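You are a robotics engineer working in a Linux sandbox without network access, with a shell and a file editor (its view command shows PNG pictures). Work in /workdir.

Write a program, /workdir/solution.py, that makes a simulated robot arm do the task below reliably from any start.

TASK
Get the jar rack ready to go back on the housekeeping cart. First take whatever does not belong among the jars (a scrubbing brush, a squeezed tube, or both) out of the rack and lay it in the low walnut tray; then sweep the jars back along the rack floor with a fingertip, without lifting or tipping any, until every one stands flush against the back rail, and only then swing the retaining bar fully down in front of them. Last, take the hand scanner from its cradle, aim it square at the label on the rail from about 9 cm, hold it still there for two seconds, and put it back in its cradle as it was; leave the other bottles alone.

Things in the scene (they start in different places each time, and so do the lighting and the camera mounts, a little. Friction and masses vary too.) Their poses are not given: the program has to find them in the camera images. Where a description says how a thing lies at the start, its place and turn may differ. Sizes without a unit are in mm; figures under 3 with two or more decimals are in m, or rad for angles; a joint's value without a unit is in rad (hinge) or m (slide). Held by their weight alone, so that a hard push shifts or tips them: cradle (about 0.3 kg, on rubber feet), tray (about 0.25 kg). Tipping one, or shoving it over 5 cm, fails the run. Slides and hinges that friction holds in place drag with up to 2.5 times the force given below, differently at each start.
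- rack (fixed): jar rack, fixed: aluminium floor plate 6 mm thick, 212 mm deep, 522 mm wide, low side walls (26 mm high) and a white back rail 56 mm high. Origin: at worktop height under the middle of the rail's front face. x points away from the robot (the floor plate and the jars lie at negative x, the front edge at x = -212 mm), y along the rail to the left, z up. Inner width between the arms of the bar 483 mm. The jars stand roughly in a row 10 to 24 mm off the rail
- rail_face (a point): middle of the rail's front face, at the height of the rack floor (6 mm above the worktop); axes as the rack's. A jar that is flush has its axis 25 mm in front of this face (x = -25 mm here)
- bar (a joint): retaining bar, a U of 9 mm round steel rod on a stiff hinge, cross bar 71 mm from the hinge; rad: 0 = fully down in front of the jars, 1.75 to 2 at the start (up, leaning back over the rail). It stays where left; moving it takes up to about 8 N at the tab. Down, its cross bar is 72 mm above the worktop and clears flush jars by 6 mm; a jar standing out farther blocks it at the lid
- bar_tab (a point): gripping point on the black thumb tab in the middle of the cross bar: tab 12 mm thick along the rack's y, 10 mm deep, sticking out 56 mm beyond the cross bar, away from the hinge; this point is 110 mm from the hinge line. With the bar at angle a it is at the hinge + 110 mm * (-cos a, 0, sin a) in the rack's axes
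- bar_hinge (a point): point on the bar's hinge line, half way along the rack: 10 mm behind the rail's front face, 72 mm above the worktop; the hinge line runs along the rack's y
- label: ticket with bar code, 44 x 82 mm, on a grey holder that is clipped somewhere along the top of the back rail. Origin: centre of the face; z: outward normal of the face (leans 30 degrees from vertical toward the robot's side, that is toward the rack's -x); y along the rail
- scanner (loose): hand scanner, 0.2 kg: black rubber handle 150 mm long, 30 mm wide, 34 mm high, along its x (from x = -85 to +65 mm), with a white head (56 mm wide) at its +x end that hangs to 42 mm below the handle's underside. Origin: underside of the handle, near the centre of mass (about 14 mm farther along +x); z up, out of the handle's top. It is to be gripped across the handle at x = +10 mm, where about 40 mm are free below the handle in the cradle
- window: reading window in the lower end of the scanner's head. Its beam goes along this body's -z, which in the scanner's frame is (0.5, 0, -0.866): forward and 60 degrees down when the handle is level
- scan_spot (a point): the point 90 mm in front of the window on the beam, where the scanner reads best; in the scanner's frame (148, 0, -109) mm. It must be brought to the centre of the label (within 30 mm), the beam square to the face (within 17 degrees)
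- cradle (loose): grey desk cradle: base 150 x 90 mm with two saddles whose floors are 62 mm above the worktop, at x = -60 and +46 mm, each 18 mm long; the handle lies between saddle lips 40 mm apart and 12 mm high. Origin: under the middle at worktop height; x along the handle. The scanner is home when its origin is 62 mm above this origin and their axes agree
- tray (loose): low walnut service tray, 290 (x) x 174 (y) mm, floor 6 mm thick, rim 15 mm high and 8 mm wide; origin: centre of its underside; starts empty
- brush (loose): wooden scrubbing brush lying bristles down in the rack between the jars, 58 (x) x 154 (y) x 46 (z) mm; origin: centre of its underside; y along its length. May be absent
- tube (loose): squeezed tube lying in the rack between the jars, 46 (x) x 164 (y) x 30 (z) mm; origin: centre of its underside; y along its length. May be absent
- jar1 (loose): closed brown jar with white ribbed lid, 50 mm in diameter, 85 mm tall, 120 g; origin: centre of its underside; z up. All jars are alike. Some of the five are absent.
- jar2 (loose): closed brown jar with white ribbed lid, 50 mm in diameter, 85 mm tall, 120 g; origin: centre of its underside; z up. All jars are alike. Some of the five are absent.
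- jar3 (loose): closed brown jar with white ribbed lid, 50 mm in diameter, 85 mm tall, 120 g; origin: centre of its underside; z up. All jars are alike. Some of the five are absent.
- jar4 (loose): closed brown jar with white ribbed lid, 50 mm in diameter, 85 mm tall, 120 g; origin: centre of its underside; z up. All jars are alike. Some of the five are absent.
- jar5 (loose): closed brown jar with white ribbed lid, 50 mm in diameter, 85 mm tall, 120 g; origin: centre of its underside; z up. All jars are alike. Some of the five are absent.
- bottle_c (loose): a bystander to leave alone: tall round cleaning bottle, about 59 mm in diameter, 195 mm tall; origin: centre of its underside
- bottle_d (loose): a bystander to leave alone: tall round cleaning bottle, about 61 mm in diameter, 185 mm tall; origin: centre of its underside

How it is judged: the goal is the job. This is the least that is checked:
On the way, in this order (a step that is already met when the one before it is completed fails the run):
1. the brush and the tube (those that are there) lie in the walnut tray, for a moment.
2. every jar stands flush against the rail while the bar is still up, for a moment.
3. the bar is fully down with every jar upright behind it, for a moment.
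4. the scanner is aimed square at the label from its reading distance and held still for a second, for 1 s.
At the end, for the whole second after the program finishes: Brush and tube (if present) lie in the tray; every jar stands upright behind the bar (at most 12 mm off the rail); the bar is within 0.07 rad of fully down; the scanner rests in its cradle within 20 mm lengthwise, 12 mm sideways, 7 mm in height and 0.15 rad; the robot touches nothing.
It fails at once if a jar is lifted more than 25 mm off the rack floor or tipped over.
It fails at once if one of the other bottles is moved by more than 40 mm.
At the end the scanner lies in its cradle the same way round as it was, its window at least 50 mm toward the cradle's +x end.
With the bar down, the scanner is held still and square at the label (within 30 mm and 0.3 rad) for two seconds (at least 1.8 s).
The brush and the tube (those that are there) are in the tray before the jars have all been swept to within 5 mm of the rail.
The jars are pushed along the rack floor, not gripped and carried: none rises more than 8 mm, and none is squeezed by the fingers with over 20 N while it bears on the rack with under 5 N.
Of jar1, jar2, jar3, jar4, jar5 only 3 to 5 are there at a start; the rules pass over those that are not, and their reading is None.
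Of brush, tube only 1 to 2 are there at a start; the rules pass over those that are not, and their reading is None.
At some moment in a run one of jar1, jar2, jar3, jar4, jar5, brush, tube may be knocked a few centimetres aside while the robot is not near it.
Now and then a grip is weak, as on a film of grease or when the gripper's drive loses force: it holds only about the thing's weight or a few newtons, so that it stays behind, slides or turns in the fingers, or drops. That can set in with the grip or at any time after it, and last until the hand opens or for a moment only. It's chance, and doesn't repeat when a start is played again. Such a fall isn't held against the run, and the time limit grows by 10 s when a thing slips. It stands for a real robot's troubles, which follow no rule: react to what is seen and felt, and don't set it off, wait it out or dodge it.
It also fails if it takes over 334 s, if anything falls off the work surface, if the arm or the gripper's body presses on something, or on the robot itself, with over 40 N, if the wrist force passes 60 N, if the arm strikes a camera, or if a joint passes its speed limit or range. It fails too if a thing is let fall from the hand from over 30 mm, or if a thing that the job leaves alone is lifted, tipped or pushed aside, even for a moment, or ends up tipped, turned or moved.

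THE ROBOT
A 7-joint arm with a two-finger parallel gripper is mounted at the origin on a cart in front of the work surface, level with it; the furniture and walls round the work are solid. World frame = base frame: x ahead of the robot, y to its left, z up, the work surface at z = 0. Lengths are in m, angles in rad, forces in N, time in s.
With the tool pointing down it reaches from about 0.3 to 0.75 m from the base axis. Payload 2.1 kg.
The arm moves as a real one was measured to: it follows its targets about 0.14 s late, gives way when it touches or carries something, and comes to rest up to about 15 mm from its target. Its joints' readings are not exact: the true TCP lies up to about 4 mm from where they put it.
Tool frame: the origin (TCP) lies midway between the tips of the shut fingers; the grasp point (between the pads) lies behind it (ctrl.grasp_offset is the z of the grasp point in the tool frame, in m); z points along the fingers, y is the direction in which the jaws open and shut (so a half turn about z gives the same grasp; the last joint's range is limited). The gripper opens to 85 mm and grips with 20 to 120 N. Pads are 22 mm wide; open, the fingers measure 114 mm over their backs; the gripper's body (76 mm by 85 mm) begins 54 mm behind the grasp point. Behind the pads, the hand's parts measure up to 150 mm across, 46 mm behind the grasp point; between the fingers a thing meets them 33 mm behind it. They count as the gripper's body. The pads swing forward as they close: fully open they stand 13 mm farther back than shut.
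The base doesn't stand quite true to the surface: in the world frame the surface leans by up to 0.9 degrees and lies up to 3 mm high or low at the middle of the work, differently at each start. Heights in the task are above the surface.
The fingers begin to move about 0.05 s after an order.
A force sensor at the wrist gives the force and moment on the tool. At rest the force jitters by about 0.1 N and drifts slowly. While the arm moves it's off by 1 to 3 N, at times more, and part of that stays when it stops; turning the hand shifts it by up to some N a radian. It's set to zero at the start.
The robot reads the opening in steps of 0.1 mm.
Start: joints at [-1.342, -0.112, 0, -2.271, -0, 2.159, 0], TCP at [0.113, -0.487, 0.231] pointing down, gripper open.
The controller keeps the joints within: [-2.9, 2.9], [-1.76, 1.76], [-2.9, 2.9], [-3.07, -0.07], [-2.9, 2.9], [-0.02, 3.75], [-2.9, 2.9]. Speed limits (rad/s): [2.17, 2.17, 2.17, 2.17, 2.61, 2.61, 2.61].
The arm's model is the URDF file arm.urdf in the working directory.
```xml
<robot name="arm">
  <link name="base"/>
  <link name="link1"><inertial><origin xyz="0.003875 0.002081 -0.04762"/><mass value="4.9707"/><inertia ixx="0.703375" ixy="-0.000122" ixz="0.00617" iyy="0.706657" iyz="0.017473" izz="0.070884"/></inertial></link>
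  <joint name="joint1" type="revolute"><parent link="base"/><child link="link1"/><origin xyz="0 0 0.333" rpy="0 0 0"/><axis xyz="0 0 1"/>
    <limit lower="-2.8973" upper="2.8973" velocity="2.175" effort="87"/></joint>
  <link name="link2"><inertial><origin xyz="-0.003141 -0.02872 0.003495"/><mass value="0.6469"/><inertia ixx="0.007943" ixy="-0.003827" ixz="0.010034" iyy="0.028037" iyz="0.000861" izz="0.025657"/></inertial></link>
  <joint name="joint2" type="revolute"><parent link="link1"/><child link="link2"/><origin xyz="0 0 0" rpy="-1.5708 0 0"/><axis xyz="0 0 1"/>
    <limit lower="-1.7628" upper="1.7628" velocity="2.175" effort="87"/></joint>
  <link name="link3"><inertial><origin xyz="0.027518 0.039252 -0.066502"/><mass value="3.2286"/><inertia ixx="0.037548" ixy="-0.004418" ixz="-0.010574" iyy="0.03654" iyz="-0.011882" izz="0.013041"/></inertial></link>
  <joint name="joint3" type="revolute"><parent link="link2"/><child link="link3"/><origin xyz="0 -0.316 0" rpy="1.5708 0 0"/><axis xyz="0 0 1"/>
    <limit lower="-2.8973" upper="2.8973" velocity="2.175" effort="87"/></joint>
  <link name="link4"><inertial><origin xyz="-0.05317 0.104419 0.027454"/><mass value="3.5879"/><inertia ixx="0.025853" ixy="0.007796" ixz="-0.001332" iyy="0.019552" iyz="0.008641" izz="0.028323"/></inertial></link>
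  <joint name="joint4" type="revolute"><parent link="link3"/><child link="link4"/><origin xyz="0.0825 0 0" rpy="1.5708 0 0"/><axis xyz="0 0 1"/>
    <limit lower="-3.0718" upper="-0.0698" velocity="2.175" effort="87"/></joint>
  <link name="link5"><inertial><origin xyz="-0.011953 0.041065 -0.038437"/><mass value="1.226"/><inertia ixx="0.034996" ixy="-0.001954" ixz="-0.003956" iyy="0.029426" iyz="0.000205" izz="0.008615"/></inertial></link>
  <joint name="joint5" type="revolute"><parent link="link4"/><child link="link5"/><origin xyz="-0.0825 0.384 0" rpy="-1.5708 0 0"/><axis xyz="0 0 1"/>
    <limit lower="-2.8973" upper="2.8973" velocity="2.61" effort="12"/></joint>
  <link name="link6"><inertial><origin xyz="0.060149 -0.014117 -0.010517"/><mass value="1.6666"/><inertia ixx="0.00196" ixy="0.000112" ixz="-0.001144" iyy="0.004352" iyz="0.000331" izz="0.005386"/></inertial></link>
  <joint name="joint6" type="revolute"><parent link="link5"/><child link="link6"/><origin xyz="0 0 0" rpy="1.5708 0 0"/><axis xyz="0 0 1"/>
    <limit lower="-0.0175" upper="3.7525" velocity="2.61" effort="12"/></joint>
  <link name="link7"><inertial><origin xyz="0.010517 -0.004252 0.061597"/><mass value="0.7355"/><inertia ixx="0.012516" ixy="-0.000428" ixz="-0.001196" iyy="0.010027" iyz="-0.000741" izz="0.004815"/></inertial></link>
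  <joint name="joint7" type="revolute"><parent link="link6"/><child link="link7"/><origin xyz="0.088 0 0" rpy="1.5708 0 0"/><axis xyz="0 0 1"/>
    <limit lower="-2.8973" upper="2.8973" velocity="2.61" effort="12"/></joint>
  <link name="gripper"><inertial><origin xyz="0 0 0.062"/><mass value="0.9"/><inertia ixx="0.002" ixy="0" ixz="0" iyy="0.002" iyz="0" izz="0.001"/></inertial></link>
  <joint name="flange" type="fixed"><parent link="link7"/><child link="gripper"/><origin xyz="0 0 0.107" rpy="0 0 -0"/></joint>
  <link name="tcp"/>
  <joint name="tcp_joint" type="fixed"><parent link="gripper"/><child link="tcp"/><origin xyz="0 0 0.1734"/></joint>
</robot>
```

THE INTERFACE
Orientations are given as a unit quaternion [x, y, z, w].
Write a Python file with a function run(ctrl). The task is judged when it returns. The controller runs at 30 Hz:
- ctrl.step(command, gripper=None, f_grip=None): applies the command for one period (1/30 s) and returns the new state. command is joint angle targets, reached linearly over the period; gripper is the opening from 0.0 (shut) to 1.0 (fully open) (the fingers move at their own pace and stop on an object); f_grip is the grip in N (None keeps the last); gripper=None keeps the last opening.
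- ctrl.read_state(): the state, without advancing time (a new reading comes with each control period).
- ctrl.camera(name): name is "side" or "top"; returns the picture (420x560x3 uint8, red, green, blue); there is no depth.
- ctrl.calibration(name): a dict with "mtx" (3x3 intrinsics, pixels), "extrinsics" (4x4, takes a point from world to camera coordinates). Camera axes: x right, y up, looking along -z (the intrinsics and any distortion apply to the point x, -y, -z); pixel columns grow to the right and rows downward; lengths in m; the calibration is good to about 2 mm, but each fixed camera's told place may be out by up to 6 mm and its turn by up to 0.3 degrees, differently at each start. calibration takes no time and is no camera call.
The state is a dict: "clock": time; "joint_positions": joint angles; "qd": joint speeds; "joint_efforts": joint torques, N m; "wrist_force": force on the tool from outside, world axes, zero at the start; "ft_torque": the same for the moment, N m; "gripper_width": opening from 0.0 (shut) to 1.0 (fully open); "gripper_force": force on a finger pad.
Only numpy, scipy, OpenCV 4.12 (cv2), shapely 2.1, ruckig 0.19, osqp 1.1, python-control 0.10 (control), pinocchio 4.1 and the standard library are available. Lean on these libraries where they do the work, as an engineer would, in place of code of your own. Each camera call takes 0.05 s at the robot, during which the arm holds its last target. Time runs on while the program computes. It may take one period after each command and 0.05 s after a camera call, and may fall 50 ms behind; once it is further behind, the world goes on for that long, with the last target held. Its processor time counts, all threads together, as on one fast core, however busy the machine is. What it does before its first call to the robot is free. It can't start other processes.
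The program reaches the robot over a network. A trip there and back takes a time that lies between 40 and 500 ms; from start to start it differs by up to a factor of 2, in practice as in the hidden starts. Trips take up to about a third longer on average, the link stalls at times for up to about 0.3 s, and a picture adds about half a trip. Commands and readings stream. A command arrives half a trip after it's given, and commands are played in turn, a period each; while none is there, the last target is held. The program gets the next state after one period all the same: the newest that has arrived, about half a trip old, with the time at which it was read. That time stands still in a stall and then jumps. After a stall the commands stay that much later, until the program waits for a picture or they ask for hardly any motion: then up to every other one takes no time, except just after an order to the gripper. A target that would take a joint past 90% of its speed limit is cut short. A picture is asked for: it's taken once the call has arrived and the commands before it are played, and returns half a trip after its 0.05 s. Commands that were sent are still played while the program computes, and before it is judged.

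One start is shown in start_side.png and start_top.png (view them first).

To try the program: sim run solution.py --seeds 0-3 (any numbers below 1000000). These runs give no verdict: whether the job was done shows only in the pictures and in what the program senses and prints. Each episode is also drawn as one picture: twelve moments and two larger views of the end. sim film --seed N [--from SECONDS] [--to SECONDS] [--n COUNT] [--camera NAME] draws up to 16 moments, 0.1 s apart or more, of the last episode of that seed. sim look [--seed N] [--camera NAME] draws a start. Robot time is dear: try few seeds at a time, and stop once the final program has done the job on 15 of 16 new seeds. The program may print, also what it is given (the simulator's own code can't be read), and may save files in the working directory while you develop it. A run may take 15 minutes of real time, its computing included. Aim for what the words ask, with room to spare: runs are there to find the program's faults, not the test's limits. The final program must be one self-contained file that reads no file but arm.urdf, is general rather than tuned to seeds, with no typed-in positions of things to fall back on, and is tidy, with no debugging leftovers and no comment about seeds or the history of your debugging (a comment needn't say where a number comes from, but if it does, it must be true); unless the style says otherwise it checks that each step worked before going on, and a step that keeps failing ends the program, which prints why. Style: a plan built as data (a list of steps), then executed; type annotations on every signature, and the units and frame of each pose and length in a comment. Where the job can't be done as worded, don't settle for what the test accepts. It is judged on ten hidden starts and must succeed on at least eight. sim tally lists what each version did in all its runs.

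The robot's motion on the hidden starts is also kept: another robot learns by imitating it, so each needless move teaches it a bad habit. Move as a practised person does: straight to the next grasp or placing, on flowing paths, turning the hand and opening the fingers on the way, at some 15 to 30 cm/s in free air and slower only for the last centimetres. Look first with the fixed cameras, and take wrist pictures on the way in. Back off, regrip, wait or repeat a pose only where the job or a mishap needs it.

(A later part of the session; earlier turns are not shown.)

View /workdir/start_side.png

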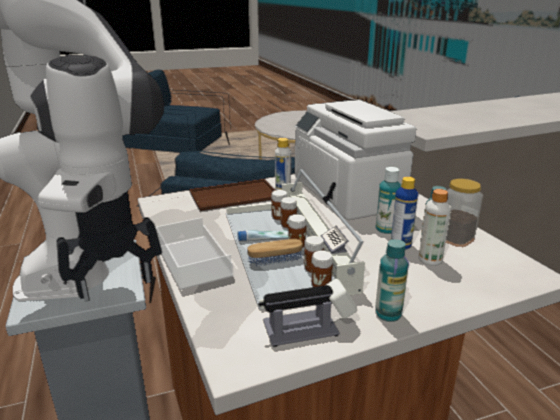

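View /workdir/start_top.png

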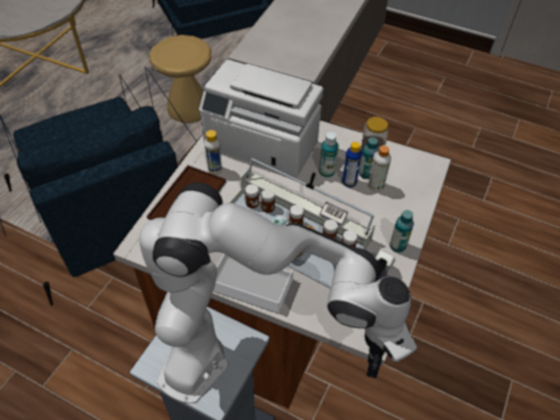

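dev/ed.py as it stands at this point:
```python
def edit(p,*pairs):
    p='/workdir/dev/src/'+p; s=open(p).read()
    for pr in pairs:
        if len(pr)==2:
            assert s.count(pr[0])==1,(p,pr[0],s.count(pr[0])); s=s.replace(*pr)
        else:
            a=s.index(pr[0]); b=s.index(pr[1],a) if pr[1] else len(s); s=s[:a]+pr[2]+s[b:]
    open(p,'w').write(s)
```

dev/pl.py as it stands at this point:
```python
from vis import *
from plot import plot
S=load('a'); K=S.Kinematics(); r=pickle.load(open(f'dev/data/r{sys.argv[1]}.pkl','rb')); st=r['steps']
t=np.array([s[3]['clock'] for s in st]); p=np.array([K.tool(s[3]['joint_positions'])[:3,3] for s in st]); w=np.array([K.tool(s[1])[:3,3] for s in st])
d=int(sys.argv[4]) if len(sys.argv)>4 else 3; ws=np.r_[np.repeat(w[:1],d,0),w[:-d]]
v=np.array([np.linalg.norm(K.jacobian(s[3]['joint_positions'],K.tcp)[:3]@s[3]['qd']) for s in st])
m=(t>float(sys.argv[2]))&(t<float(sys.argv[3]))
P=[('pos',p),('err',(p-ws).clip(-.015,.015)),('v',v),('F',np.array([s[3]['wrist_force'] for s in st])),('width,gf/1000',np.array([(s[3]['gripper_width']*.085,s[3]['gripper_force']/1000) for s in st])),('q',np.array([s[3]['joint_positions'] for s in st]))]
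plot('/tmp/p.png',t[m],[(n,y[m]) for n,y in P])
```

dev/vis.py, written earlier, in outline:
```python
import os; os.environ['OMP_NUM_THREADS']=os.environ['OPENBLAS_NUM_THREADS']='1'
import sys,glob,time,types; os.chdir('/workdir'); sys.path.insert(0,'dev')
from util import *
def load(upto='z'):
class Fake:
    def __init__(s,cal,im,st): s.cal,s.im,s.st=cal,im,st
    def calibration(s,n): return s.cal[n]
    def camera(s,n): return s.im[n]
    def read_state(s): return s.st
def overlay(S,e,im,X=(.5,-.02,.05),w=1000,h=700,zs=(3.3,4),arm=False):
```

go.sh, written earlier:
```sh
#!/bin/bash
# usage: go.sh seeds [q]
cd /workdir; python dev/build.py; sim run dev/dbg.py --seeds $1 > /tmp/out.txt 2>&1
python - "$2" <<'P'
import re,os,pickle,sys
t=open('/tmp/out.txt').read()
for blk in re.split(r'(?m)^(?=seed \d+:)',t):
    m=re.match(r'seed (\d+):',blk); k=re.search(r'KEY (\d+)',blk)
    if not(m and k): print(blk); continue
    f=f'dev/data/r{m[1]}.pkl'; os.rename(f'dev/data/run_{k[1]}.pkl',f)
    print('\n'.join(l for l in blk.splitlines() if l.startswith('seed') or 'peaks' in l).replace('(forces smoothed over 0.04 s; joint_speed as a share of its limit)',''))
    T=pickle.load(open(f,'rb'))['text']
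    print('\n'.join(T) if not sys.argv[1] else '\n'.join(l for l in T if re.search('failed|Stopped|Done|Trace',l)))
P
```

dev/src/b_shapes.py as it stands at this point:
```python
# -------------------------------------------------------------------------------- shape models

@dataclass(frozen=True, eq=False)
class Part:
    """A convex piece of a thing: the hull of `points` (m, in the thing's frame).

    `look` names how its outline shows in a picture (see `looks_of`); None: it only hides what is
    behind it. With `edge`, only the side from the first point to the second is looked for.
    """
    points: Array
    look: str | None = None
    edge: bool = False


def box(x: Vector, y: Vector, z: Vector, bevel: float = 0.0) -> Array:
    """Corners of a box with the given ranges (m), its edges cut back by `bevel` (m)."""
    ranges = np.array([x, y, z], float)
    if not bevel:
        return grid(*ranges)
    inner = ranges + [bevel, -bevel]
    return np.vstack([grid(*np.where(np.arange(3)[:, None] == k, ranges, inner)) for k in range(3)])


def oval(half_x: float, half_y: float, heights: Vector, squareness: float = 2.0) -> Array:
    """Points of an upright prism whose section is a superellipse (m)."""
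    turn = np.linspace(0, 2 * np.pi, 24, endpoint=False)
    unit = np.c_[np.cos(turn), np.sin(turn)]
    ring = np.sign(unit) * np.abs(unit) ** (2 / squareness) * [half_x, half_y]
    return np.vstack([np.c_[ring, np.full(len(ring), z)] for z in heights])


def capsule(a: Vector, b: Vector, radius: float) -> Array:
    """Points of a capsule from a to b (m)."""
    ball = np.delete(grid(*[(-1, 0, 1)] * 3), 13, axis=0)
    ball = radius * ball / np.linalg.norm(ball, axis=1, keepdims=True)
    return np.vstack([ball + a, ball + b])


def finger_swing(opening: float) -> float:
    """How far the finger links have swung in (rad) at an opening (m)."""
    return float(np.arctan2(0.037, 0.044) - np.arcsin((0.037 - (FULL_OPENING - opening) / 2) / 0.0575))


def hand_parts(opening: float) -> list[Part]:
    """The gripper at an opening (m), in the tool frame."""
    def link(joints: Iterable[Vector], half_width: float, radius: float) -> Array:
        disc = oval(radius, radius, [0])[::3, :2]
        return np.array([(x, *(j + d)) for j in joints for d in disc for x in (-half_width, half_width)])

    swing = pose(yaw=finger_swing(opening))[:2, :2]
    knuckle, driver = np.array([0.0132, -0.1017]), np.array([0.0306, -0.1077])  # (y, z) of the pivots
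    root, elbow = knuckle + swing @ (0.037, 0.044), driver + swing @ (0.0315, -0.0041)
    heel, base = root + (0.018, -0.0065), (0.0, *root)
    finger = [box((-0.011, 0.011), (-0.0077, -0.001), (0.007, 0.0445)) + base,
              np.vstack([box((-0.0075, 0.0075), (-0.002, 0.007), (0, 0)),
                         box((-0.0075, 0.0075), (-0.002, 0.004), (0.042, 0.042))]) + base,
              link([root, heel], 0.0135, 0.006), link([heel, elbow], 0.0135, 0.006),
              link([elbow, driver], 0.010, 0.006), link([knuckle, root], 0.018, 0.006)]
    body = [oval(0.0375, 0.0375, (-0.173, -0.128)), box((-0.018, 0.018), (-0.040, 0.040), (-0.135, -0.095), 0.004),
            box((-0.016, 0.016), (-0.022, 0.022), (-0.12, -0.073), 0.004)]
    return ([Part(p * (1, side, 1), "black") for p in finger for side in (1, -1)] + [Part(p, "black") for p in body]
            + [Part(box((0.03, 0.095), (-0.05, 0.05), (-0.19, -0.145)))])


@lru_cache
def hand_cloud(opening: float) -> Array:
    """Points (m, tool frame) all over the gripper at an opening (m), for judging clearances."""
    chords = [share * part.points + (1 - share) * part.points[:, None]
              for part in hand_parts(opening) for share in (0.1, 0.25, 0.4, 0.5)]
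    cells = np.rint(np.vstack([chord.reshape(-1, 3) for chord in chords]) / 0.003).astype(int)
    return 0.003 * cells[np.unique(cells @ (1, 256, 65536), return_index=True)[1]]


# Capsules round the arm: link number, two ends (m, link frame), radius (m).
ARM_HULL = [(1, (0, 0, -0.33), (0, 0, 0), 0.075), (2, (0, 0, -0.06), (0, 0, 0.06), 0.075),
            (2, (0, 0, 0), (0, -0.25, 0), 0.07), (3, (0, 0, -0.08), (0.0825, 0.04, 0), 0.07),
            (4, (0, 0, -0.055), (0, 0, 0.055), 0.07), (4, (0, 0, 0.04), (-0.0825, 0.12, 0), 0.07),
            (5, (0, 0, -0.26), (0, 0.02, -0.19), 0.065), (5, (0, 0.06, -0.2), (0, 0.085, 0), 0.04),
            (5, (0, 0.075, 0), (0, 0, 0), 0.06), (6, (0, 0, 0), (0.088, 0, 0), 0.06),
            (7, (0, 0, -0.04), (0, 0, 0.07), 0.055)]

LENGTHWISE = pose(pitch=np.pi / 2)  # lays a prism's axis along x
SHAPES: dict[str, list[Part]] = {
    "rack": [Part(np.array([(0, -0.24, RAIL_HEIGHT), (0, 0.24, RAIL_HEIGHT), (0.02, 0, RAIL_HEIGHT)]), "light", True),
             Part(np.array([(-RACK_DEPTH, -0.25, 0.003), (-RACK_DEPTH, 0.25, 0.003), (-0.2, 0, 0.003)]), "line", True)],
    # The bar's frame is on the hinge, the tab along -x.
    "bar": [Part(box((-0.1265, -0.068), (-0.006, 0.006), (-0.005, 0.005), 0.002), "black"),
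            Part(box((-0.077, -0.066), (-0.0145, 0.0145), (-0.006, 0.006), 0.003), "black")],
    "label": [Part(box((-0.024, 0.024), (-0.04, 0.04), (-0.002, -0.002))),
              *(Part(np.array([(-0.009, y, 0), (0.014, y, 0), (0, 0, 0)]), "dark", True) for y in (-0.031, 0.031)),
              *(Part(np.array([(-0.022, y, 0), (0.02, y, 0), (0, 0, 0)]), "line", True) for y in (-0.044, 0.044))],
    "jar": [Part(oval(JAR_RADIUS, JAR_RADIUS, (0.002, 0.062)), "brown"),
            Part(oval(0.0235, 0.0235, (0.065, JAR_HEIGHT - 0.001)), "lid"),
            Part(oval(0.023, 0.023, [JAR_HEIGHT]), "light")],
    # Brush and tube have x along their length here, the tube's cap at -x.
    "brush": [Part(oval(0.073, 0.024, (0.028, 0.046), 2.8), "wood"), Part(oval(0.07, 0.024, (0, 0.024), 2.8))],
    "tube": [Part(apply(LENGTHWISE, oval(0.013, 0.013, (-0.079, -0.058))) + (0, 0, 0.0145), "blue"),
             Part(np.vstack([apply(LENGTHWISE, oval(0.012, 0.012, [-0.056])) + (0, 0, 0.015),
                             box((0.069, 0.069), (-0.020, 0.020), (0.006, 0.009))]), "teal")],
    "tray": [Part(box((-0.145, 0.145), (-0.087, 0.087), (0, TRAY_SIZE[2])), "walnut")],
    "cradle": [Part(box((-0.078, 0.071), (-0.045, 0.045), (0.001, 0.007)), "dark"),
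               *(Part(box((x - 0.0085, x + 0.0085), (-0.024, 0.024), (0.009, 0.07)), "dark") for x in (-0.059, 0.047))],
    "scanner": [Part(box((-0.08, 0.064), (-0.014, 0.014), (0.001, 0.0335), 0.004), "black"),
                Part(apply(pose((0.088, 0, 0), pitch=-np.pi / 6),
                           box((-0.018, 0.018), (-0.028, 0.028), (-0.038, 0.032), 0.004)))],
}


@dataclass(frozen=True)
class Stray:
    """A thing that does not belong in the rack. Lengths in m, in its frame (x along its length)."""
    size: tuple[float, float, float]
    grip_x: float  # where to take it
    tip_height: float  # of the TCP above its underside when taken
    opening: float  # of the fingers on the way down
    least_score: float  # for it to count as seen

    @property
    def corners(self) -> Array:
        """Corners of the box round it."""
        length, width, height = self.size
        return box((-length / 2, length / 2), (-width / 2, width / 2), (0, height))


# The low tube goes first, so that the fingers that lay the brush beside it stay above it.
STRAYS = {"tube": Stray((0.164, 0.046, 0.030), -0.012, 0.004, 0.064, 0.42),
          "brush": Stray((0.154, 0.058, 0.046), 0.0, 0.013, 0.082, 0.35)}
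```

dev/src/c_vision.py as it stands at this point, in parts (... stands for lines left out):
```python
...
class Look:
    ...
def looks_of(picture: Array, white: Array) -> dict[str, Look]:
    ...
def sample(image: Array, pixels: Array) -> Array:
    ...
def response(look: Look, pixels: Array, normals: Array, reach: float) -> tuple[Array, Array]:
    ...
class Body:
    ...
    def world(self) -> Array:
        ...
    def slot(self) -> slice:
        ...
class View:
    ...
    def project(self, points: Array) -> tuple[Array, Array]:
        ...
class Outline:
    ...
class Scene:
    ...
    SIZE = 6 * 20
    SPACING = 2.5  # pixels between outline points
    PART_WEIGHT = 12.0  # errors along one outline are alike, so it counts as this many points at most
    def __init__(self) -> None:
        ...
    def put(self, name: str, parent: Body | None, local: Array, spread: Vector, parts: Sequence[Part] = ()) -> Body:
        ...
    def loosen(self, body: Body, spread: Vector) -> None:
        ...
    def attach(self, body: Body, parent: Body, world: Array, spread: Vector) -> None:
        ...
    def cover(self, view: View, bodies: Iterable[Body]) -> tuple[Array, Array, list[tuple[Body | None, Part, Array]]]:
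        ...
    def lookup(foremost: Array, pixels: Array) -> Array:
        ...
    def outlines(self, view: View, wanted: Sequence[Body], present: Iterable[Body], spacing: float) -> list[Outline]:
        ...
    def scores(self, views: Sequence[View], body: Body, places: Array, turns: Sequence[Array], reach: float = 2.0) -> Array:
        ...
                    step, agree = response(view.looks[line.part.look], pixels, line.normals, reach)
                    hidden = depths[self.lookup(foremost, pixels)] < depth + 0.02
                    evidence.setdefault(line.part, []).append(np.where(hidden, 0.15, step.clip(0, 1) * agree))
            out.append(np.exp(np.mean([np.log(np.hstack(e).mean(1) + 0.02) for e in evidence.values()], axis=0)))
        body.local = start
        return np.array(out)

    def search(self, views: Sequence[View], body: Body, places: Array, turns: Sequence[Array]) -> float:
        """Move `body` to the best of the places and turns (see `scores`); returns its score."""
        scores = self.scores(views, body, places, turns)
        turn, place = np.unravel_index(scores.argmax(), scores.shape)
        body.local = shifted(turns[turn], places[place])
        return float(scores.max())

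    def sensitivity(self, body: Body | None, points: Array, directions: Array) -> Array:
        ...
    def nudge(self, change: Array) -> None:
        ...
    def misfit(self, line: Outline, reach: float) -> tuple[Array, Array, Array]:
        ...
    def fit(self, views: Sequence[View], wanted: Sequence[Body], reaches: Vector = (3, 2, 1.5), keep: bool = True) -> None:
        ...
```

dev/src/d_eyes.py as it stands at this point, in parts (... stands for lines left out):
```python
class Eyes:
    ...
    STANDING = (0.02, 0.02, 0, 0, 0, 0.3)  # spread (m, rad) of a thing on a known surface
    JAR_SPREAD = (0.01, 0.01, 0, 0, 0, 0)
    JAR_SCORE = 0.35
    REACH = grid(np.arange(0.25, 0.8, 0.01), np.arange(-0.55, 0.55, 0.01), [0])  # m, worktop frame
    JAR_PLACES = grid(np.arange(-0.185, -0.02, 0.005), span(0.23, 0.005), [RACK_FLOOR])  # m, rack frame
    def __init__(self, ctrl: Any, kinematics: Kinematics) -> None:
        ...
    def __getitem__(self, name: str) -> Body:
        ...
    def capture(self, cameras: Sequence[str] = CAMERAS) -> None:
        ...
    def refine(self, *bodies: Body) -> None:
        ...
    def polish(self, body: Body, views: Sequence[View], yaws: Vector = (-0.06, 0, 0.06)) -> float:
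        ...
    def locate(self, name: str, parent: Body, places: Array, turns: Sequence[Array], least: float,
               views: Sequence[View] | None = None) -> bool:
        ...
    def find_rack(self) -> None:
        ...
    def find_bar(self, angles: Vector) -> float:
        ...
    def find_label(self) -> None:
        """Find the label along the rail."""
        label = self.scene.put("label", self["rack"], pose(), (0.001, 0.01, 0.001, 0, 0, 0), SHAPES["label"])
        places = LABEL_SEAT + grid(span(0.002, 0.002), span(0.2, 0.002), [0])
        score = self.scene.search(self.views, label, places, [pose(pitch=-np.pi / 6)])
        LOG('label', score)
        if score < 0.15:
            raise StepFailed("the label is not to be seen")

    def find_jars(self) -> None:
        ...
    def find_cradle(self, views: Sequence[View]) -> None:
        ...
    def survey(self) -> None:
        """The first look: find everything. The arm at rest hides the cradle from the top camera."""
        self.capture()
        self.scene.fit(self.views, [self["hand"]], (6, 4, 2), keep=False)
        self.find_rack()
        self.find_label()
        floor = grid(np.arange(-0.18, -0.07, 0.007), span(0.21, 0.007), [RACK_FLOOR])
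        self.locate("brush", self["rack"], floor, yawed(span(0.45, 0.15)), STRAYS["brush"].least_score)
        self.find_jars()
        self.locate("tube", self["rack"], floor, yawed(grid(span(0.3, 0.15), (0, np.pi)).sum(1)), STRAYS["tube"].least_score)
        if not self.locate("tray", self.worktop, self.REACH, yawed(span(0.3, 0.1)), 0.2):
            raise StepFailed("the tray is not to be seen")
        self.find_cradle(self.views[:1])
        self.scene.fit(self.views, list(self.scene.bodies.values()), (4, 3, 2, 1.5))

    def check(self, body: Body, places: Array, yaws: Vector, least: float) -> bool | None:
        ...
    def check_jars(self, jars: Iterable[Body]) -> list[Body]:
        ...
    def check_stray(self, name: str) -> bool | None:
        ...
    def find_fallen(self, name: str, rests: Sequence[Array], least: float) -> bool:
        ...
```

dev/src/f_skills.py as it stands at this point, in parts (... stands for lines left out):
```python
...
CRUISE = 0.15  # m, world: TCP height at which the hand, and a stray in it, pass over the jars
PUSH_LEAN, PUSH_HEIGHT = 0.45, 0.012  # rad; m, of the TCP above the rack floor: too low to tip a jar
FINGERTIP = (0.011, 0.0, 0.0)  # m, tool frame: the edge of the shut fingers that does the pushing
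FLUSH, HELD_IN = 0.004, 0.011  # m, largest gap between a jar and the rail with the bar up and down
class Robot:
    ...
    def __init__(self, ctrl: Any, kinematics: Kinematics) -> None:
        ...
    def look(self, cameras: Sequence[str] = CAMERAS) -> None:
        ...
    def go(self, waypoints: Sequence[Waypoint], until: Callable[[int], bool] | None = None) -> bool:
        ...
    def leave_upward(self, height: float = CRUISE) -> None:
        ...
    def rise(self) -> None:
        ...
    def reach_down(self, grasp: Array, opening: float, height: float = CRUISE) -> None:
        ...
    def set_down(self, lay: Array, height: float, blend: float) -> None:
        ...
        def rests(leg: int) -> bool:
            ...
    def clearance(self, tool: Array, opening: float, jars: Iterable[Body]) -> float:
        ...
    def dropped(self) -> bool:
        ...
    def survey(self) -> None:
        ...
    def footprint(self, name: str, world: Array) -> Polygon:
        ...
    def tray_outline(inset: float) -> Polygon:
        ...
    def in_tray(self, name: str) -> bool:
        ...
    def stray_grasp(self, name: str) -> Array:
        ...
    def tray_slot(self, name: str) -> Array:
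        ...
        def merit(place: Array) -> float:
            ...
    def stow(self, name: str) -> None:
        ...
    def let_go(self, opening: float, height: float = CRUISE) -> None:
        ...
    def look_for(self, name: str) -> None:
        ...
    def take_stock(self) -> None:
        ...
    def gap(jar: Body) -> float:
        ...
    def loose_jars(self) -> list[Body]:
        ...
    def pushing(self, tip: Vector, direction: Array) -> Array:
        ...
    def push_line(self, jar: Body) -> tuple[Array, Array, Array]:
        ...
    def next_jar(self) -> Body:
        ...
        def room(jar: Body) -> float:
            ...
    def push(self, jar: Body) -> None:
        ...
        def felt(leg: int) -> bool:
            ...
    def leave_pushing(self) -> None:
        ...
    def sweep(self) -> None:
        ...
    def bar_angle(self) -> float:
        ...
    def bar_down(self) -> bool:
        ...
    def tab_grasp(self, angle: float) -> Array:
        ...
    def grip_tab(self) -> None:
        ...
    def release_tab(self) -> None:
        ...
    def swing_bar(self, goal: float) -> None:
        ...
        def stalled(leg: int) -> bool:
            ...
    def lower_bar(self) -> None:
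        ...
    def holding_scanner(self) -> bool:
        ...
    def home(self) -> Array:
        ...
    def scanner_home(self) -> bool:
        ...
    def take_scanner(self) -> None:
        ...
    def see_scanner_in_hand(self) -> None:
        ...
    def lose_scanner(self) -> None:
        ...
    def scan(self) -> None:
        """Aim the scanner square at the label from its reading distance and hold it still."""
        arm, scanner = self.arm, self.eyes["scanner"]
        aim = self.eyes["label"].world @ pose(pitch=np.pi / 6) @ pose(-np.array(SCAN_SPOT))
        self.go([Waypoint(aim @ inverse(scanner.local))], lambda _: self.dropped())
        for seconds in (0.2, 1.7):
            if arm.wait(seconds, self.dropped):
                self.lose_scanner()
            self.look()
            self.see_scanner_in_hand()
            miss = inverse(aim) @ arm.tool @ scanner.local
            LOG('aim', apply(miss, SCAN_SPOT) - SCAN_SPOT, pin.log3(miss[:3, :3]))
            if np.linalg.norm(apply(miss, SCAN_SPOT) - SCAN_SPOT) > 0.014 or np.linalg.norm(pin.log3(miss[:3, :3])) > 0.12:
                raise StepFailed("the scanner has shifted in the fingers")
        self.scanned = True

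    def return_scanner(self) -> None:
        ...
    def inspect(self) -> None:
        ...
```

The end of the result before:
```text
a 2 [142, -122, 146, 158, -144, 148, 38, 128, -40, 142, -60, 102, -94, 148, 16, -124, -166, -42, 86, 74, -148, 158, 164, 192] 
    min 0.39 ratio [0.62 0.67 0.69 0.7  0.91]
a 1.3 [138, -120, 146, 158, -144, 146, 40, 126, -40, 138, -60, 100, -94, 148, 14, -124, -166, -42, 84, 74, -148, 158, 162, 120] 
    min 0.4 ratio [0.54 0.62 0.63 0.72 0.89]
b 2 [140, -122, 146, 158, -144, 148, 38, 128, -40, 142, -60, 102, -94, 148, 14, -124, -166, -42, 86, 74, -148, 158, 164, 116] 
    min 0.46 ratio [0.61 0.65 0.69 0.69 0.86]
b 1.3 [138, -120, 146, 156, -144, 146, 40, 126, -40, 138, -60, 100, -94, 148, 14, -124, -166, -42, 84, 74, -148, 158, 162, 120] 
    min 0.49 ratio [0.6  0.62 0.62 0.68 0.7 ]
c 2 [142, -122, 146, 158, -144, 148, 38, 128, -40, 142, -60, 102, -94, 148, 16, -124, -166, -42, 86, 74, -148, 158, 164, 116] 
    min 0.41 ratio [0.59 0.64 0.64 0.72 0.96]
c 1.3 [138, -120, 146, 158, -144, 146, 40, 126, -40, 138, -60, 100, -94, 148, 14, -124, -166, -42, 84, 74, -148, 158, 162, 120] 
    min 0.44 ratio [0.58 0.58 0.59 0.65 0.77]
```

```bash
cd /workdir/dev; python - <<'E'
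from ed import edit
edit('b_shapes.py',('    "rack": [','    # The bar','''    "rack": [edge((0, -0.24, RAIL_HEIGHT), (0, 0.24, RAIL_HEIGHT), (0.02, 0, RAIL_HEIGHT), "light"),
             edge((-RACK_DEPTH, -0.25, 0.003), (-RACK_DEPTH, 0.25, 0.003), (-0.2, 0, 0.003), "line")],
'''),
('              *(Part(np.array([(-0.009','    "jar"','''              *(edge((-0.02, y, 0), (0.012, y, 0), (0, 0, 0), "paper") for y in (-0.042, 0.042)),
              *(edge((-0.009, y, 0), (0.012, y, 0), (0, 0, 0), "print") for y in (-0.031, 0.031)),
              edge((-0.022, -0.036, 0), (-0.022, 0.036, 0), (0, 0, 0), "paper"),
              edge((-0.009, -0.03, 0), (-0.009, 0.03, 0), (0, 0, 0), "print")],
'''),
("def box(",'''def edge(a: Vector, b: Vector, inner: Vector, look: str) -> Part:
    """The straight edge from a to b of a surface that has the point `inner` on it (m)."""
    return Part(np.array([a, b, inner], float), look, True)


def box('''))
edit('c_vision.py',("turns: Sequence[Array]) -> float:","turns: Sequence[Array], reach: float = 2.0) -> float:"),("self.scores(views, body, places, turns)","self.scores(views, body, places, turns, reach)"))
edit('d_eyes.py',("        self.find_label()\n",""),
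('''        score = self.scene.search(self.views, label, places, [pose(pitch=-np.pi / 6)])
        LOG('label', score)
        if score < 0.15:
            raise StepFailed("the label is not to be seen")
''','''        score = self.scene.search(self.views, label, places, [pose(pitch=-np.pi / 6)], 1.3)
        LOG('label', score, label.local[1, 3])
        if score < 0.3:
            label.parts = ()
'''))
edit('f_skills.py',('''        aim = self.eyes["label"]''','''        if not self.eyes["label"].parts:
            raise StepFailed("the label is not to be seen")
        aim = self.eyes["label"]'''))
E
sed -i "s/    r.append(f\"label.*//" vis.py; cd ..; dev/go.sh 23,19,10,12
```

```text

seed 23: ran (42.72 s, 1.87 s of it while the program computed)
  peaks : {'wrist_N': 19.15, 'joint_speed': 0.45}
  0.0 s: find everything
        rack 0.813 0.406 | bar 0.801 | brush 0.125 | jar 0.878 | jar 0.853 | jar 0.828 | jar 0.724 | jar 0.585 | tube 0.663 | tray 0.396 | scanner 0.926
  0.0 s: lay the tube in the tray
        laid [0.0018 0.0006 0.0021] [-0.7817 -0.9345  4.3089] 0.034 | check tube 0.567 0.000 | jar 0.878 | jar 0.879 | jar 0.812 | jar 0.753 | jar 0.576 | label 0.639 0.118
  9.8 s: sweep the jars to the rail
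        push 0.022 0.129 True 0.004 [-5.4083 -0.0503  4.1674] | check jar1 0.875 0.000 | check jar2 0.743 0.000 | check jar3 0.719 0.000 | check jar4 0.399 0.387 | push 0.010 0.189 True 0.005 [-4.9163  0.3017  4.1225] | check jar1 0.873 0.000 | check jar2 0.754 0.000 | check jar3 0.720 0.000 | push 0.016 0.002 True 0.005 [-5.3852  0.9914  5.2583] | check jar1 0.876 0.000 | check jar3 0.712 0.000 | push 0.022 -0.128 True 0.004 [-4.5513  0.1131  3.5307] | check jar1 0.884 0.000 | push 0.013 -0.193 True 0.004 [-4.9617  0.459   4.0981]
 22.2 s: swing the bar down
        check jar0 0.616 0.000 | check jar1 0.688 0.000 | check jar2 0.815 0.000 | check jar3 0.600 0.000 | check jar4 0.380 0.381 | gaps [np.float64(-2.3), np.float64(-1.8), np.float64(-2.2), np.float64(-1.3), np.float64(-2.8)] | bar True -0.055 10.734 [-8.9336  0.2043 11.1969] 0.012
 27.3 s: take the scanner
 30.7 s: scan the label
        in hand 0.484 0.494 [-0.0125  0.     -0.0042] [ 0.    -0.003  0.   ] | aim [-0.0003 -0.0024  0.0003] [ 0.0045 -0.0014 -0.0009] | in hand 0.485 0.493 [-0.0125  0.     -0.0047] [ 0.     -0.0006  0.    ] | aim [-0.0001 -0.0005  0.0017] [ 0.003  -0.0033  0.    ]
 35.7 s: put the scanner back
        laid [ 0.0009 -0.0006 -0.0018] [-0.8725  1.1868  4.1585] 0.029
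 39.5 s: look the job over
        check tube 1.011 0.000 | check jar0 0.436 0.447 | check jar1 0.431 0.432 | check jar2 0.296 0.294 | check jar3 0.209 0.209 | check jar4 0.271 0.313 | bar 0.318
Done: rack cleared, jars flush, bar down, label scanned, scanner back in its cradle.
end
seed 19: ran (39.44 s, 1.67 s of it while the program computed)
  peaks : {'wrist_N': 35.0, 'joint_speed': 0.56}
  0.0 s: find everything
        rack 0.825 0.653 | bar 0.648 | brush 0.150 | jar 0.668 | jar 0.714 | jar 0.589 | jar 0.227 | jar 0.240 | jar 0.216 | jar 0.216 | tube 0.599 | tray 0.334 | scanner 0.812
  0.0 s: lay the tube in the tray
        laid [-0.0004 -0.0023  0.0012] [-1.5494 -1.      4.3359] 0.033 | check tube 0.549 0.000 | jar 0.820 | jar 0.751 | jar 0.755 | jar 0.255 | jar 0.226 | label 0.947 0.072
  9.8 s: sweep the jars to the rail
        push 0.084 0.184 True 0.003 [-6.0072  0.0069  4.9943] | check jar1 0.752 0.000 | check jar2 0.766 0.000 | push 0.034 0.081 True 0.004 [-5.9846 -0.4499  5.3298] | check jar1 0.755 0.000 | push 0.050 -0.163 True 0.002 [-5.2112  0.9634  5.5283]
 20.0 s: swing the bar down
        check jar0 0.425 0.423 | check jar1 0.712 0.000 | check jar2 0.670 0.000 | gaps [np.float64(-0.1), np.float64(-0.5), np.float64(-1.8)] | bar True -0.071 18.693 [-9.0981  1.4716 17.9578] 0.012
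 24.9 s: take the scanner
 28.3 s: scan the label
        in hand 0.612 0.612 [-0.0125 -0.     -0.0022] [-0.      0.0038  0.    ] | aim [-0.0015 -0.0017 -0.002 ] [0.0003 0.0051 0.0015] | in hand 0.616 0.616 [-0.0124 -0.     -0.0023] [-0.     -0.0013  0.    ] | aim [-0.0005 -0.0011 -0.0007] [0.0007 0.0021 0.0007]
 33.1 s: put the scanner back
        laid [ 0.0006 -0.0003 -0.0003] [-2.882   3.3866  7.747 ] 0.029
 36.7 s: look the job over
        check tube 0.256 0.551 | check jar0 0.214 0.212 | check jar1 0.471 0.000 | check jar2 0.436 0.442 | bar 0.253
Done: rack cleared, jars flush, bar down, label scanned, scanner back in its cradle.
end
seed 10: ran (48.48 s, 1.82 s of it while the program computed)
  peaks : {'wrist_N': 35.27, 'joint_speed': 0.44}
  0.0 s: find everything
        rack 0.725 0.563 | bar 0.738 | brush 0.805 | jar 0.768 | jar 0.778 | jar 0.686 | jar 0.451 | tube 0.709 | tray 0.409 | scanner 0.563
  0.0 s: lay the tube in the tray
        laid [0.0013 0.0015 0.001 ] [-1.3619 -1.9915  4.3812] 0.034 | check tube 0.551 0.000 | check brush 0.971 0.000 | check jar0 0.772 0.000 | check jar1 0.797 0.000 | check jar2 0.707 0.000 | check jar3 0.448 0.441
  9.8 s: lay the brush in the tray
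        laid [-0.0001 -0.0008  0.0018] [-0.7396 -1.7019  4.1913] 0.052 | check tube 0.642 0.000 | check brush 0.516 0.000 | jar 0.779 | jar 0.805 | jar 0.731 | jar 0.508 | label 0.734 -0.060
 18.4 s: sweep the jars to the rail
        push 0.050 0.185 True 0.002 [-5.1606 -0.5826  4.6466] | check jar0 0.743 0.000 | check jar1 0.726 0.000 | check jar3 0.405 0.438 | push 0.007 -0.007 True 0.002 [-6.4825  0.2104  5.2685] | check jar1 0.738 0.000 | check jar3 0.463 0.000 | push 0.047 -0.188 True 0.004 [-6.4362  1.371   5.264 ] | check jar3 0.340 0.356 | push 0.018 -0.130 True 0.003 [-5.0922  0.3428  3.7053]
 30.0 s: swing the bar down
        check jar0 0.847 0.000 | check jar1 0.771 0.000 | check jar2 0.544 0.000 | check jar3 0.648 0.000 | gaps [np.float64(0.3), np.float64(-1.1), np.float64(-1.4), np.float64(0.0)] | bar True -0.066 18.375 [-6.7278 -0.1618 17.0448] 0.012
 35.0 s: take the scanner
 38.3 s: scan the label
        in hand 0.483 0.483 [-0.0131  0.     -0.0046] [-0.     -0.0066  0.    ] | aim [-0.0003 -0.0037  0.0007] [-0.0024 -0.0056  0.0005] | in hand 0.493 0.493 [-0.0133  0.     -0.0049] [-0.     -0.0008  0.    ] | aim [ 0.0001 -0.0014  0.0016] [-0.0021 -0.0069  0.0028]
 42.6 s: put the scanner back
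        laid [ 0.0014 -0.0016 -0.0018] [-1.7223  2.7644  5.3271] 0.029
 45.7 s: look the job over
        check tube 1.019 0.000 | check brush 1.020 0.000 | check jar0 0.170 0.199 | check jar1 0.552 0.000 | check jar2 0.487 0.000 | check jar3 0.376 0.371 | bar 0.257
Done: rack cleared, jars flush, bar down, label scanned, scanner back in its cradle.
end
seed 12: ran (43.47 s, 1.94 s of it while the program computed)
  peaks : {'wrist_N': 28.57, 'joint_speed': 0.5}
seed 10 drawn, picture: /workdir/pics/film_31_10.png
seed 12 drawn, picture: /workdir/pics/film_31_12.png
seed 19 drawn, picture: /workdir/pics/film_31_19.png
seed 23 drawn, picture: /workdir/pics/film_31_23.png
  0.0 s: find everything
        rack 0.634 0.618 | bar 0.706 | brush 0.685 | jar 0.719 | jar 0.642 | jar 0.596 | jar 0.616 | jar 0.450 | tube 0.272 | tray 0.380 | scanner 0.898
  0.0 s: lay the brush in the tray
        laid [-0.0008 -0.0018  0.0004] [-1.7338 -1.3242  4.583 ] 0.052 | check brush 0.495 0.000 | jar 0.834 | jar 0.768 | jar 0.771 | jar 0.700 | jar 0.674 | label 0.824 -0.094
  9.4 s: sweep the jars to the rail
        push 0.040 -0.011 True 0.004 [-6.2823 -0.0202  6.8995] | check jar0 0.791 0.000 | check jar1 0.825 0.000 | check jar3 0.268 0.305 | check jar4 0.330 0.325 | push 0.042 -0.131 True 0.004 [-4.5638  0.9522  4.9589] | check jar1 0.824 0.000 | check jar3 0.170 0.202 | check jar4 0.252 0.251 | push 0.010 -0.189 True 0.004 [-5.5619  0.6658  6.1063] | check jar3 0.170 0.193 | check jar4 0.242 0.242 | push 0.076 0.173 True 0.004 [-4.5226 -0.2472  2.8143] | check jar3 0.734 0.000 | push 0.011 0.132 True 0.005 [-5.3317 -0.1318  3.6695]
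 24.2 s: swing the bar down
        check jar0 0.645 0.000 | check jar1 0.733 0.000 | check jar2 0.639 0.000 | check jar3 0.534 0.000 | check jar4 0.297 0.304 | gaps [np.float64(-1.6), np.float64(-1.3), np.float64(-1.9), np.float64(-1.7), np.float64(-1.5)] | bar True -0.072 14.794 [-9.1252  0.2974 14.6676] 0.012
 29.2 s: take the scanner
 32.9 s: scan the label
        in hand 0.661 0.661 [-0.0126 -0.     -0.0036] [-0.     -0.0086  0.    ] | aim [-0.0004  0.      0.0011] [ 0.0048 -0.0094 -0.0013] | in hand 0.667 0.671 [-0.0129 -0.     -0.0036] [-0.     -0.0059  0.    ] | aim [ 0.0007 -0.0001  0.0023] [ 0.0029 -0.0154 -0.0001]
 37.4 s: put the scanner back
        laid [ 0.0008  0.0003 -0.0014] [-2.4011  3.2121  5.5193] 0.029
 40.6 s: look the job over
        check brush 1.018 0.000 | check jar0 0.375 0.364 | check jar1 0.599 0.000 | check jar2 0.191 0.191 | check jar3 0.184 0.223 | check jar4 0.170 0.247 | bar 0.215
Done: rack cleared, jars flush, bar down, label scanned, scanner back in its cradle.
end
```

View /workdir/pics/film_31_19.png

```bash
cd /workdir/dev; python pl.py 10 0 100; python - <<'E'
from vis import *
for s in (23,19,10,12):
  r=pickle.load(open(f'dev/data/r{s}.pkl','rb'))
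  for k,nv,sc in [r['scenes'][i] for i in (1,2,-1)]: print(s,k,*[f"{n}{(sc[n][0][:3,3]*1e3).round(1)}" for n in ('rack','tray','cradle','tube','brush') if n in sc and sc[n][1]],*[f"{n}{(sc[n][2][:2,3]*1e3).round(0)}" for n in ('tube','brush') if sc[n][1]])
E
```

View /tmp/p.png

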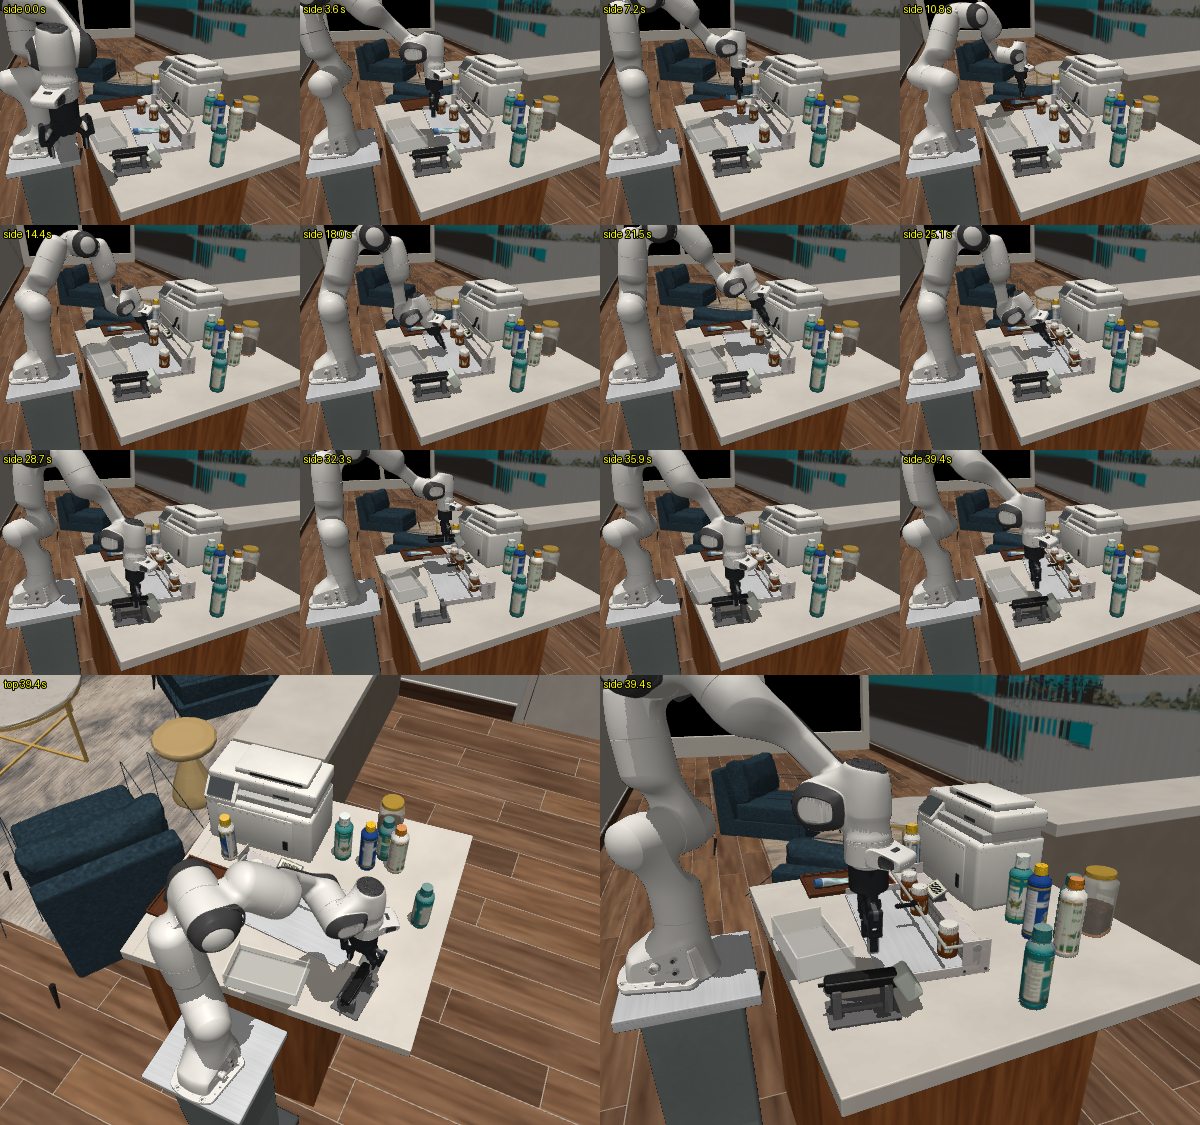

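```text
23 2 rack[663.1   1.    1. ] tray[439.5 410.3  -1.8] cradle[ 480.6 -385.9    1.8] tube[539.6 -52.4   6.6] tube[-120.  -62.]
23 4 rack[661.9   1.1   0.7] tray[437.6 410.3  -2.2] cradle[ 479.1 -386.3    2.1] tube[439.5 413.3   4.2] tube[2. 3.]
23 16 rack[660.8   1.9  -0.6] tray[436.  410.5  -4. ] cradle[ 478.1 -386.     1.3] tube[438.3 412.5   2.5] tube[2. 2.]
19 2 rack[646.2  17.7  -0.8] tray[487.2 395.4   2.4] cradle[ 349.4 -294.8   -4.4] tube[515.7 -33.4   4.4] tube[-126.  -61.]
19 4 rack[645.8  18.3  -1.4] tray[486.2 395.3   2.3] cradle[ 349.1 -293.9   -5.2] tube[485.  397.4   8.6] tube[-1.  2.]
19 14 rack[644.7  17.7  -2.9] tray[484.8 394.8   0.5] cradle[ 348.  -294.    -6.4] tube[452.6 377.6   6.6] tube[-32. -18.]
10 2 rack[676.9 -68.2  -2.8] tray[450.3 409.3   2.5] cradle[ 483.  -406.6   -3.2] tube[ 551.8 -134.1    4. ] brush[548.2  -4.5   4.9] tube[-126.  -65.] brush[-128.   65.]
10 4 rack[675.7 -67.3  -3.4] tray[447.9 408.9   2.7] cradle[ 482.  -406.    -3.4] tube[445.5 372.9   9.4] brush[546.8  -3.5   4.6] tube[ -0. -36.] brush[-128.   65.]
10 17 rack[674.5 -68.   -4.7] tray[446.2 407.8   1.9] cradle[ 480.1 -407.5   -3.7] tube[445.1 372.6   8.6] brush[450.3 457.3   9.2] tube[  1. -35.] brush[ 1. 50.]
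12 2 rack[635.9  18.8  -0.2] tray[453.9 386.5  -2.6] cradle[ 418.2 -382.7    1.6] brush[510.7  91.3   5.1] brush[-129.   65.]
12 4 rack[635.5  19.6  -0.5] tray[452.8 387.2  -3.1] cradle[ 418.2 -380.9    0.2] brush[450.6 386.3   3.2] brush[-2. -1.]
12 16 rack[634.3  19.3  -2. ] tray[451.4 387.5  -5.1] cradle[ 416.5 -381.4   -1.4] brush[453.9 393.7   1.2] brush[3. 6.]
```

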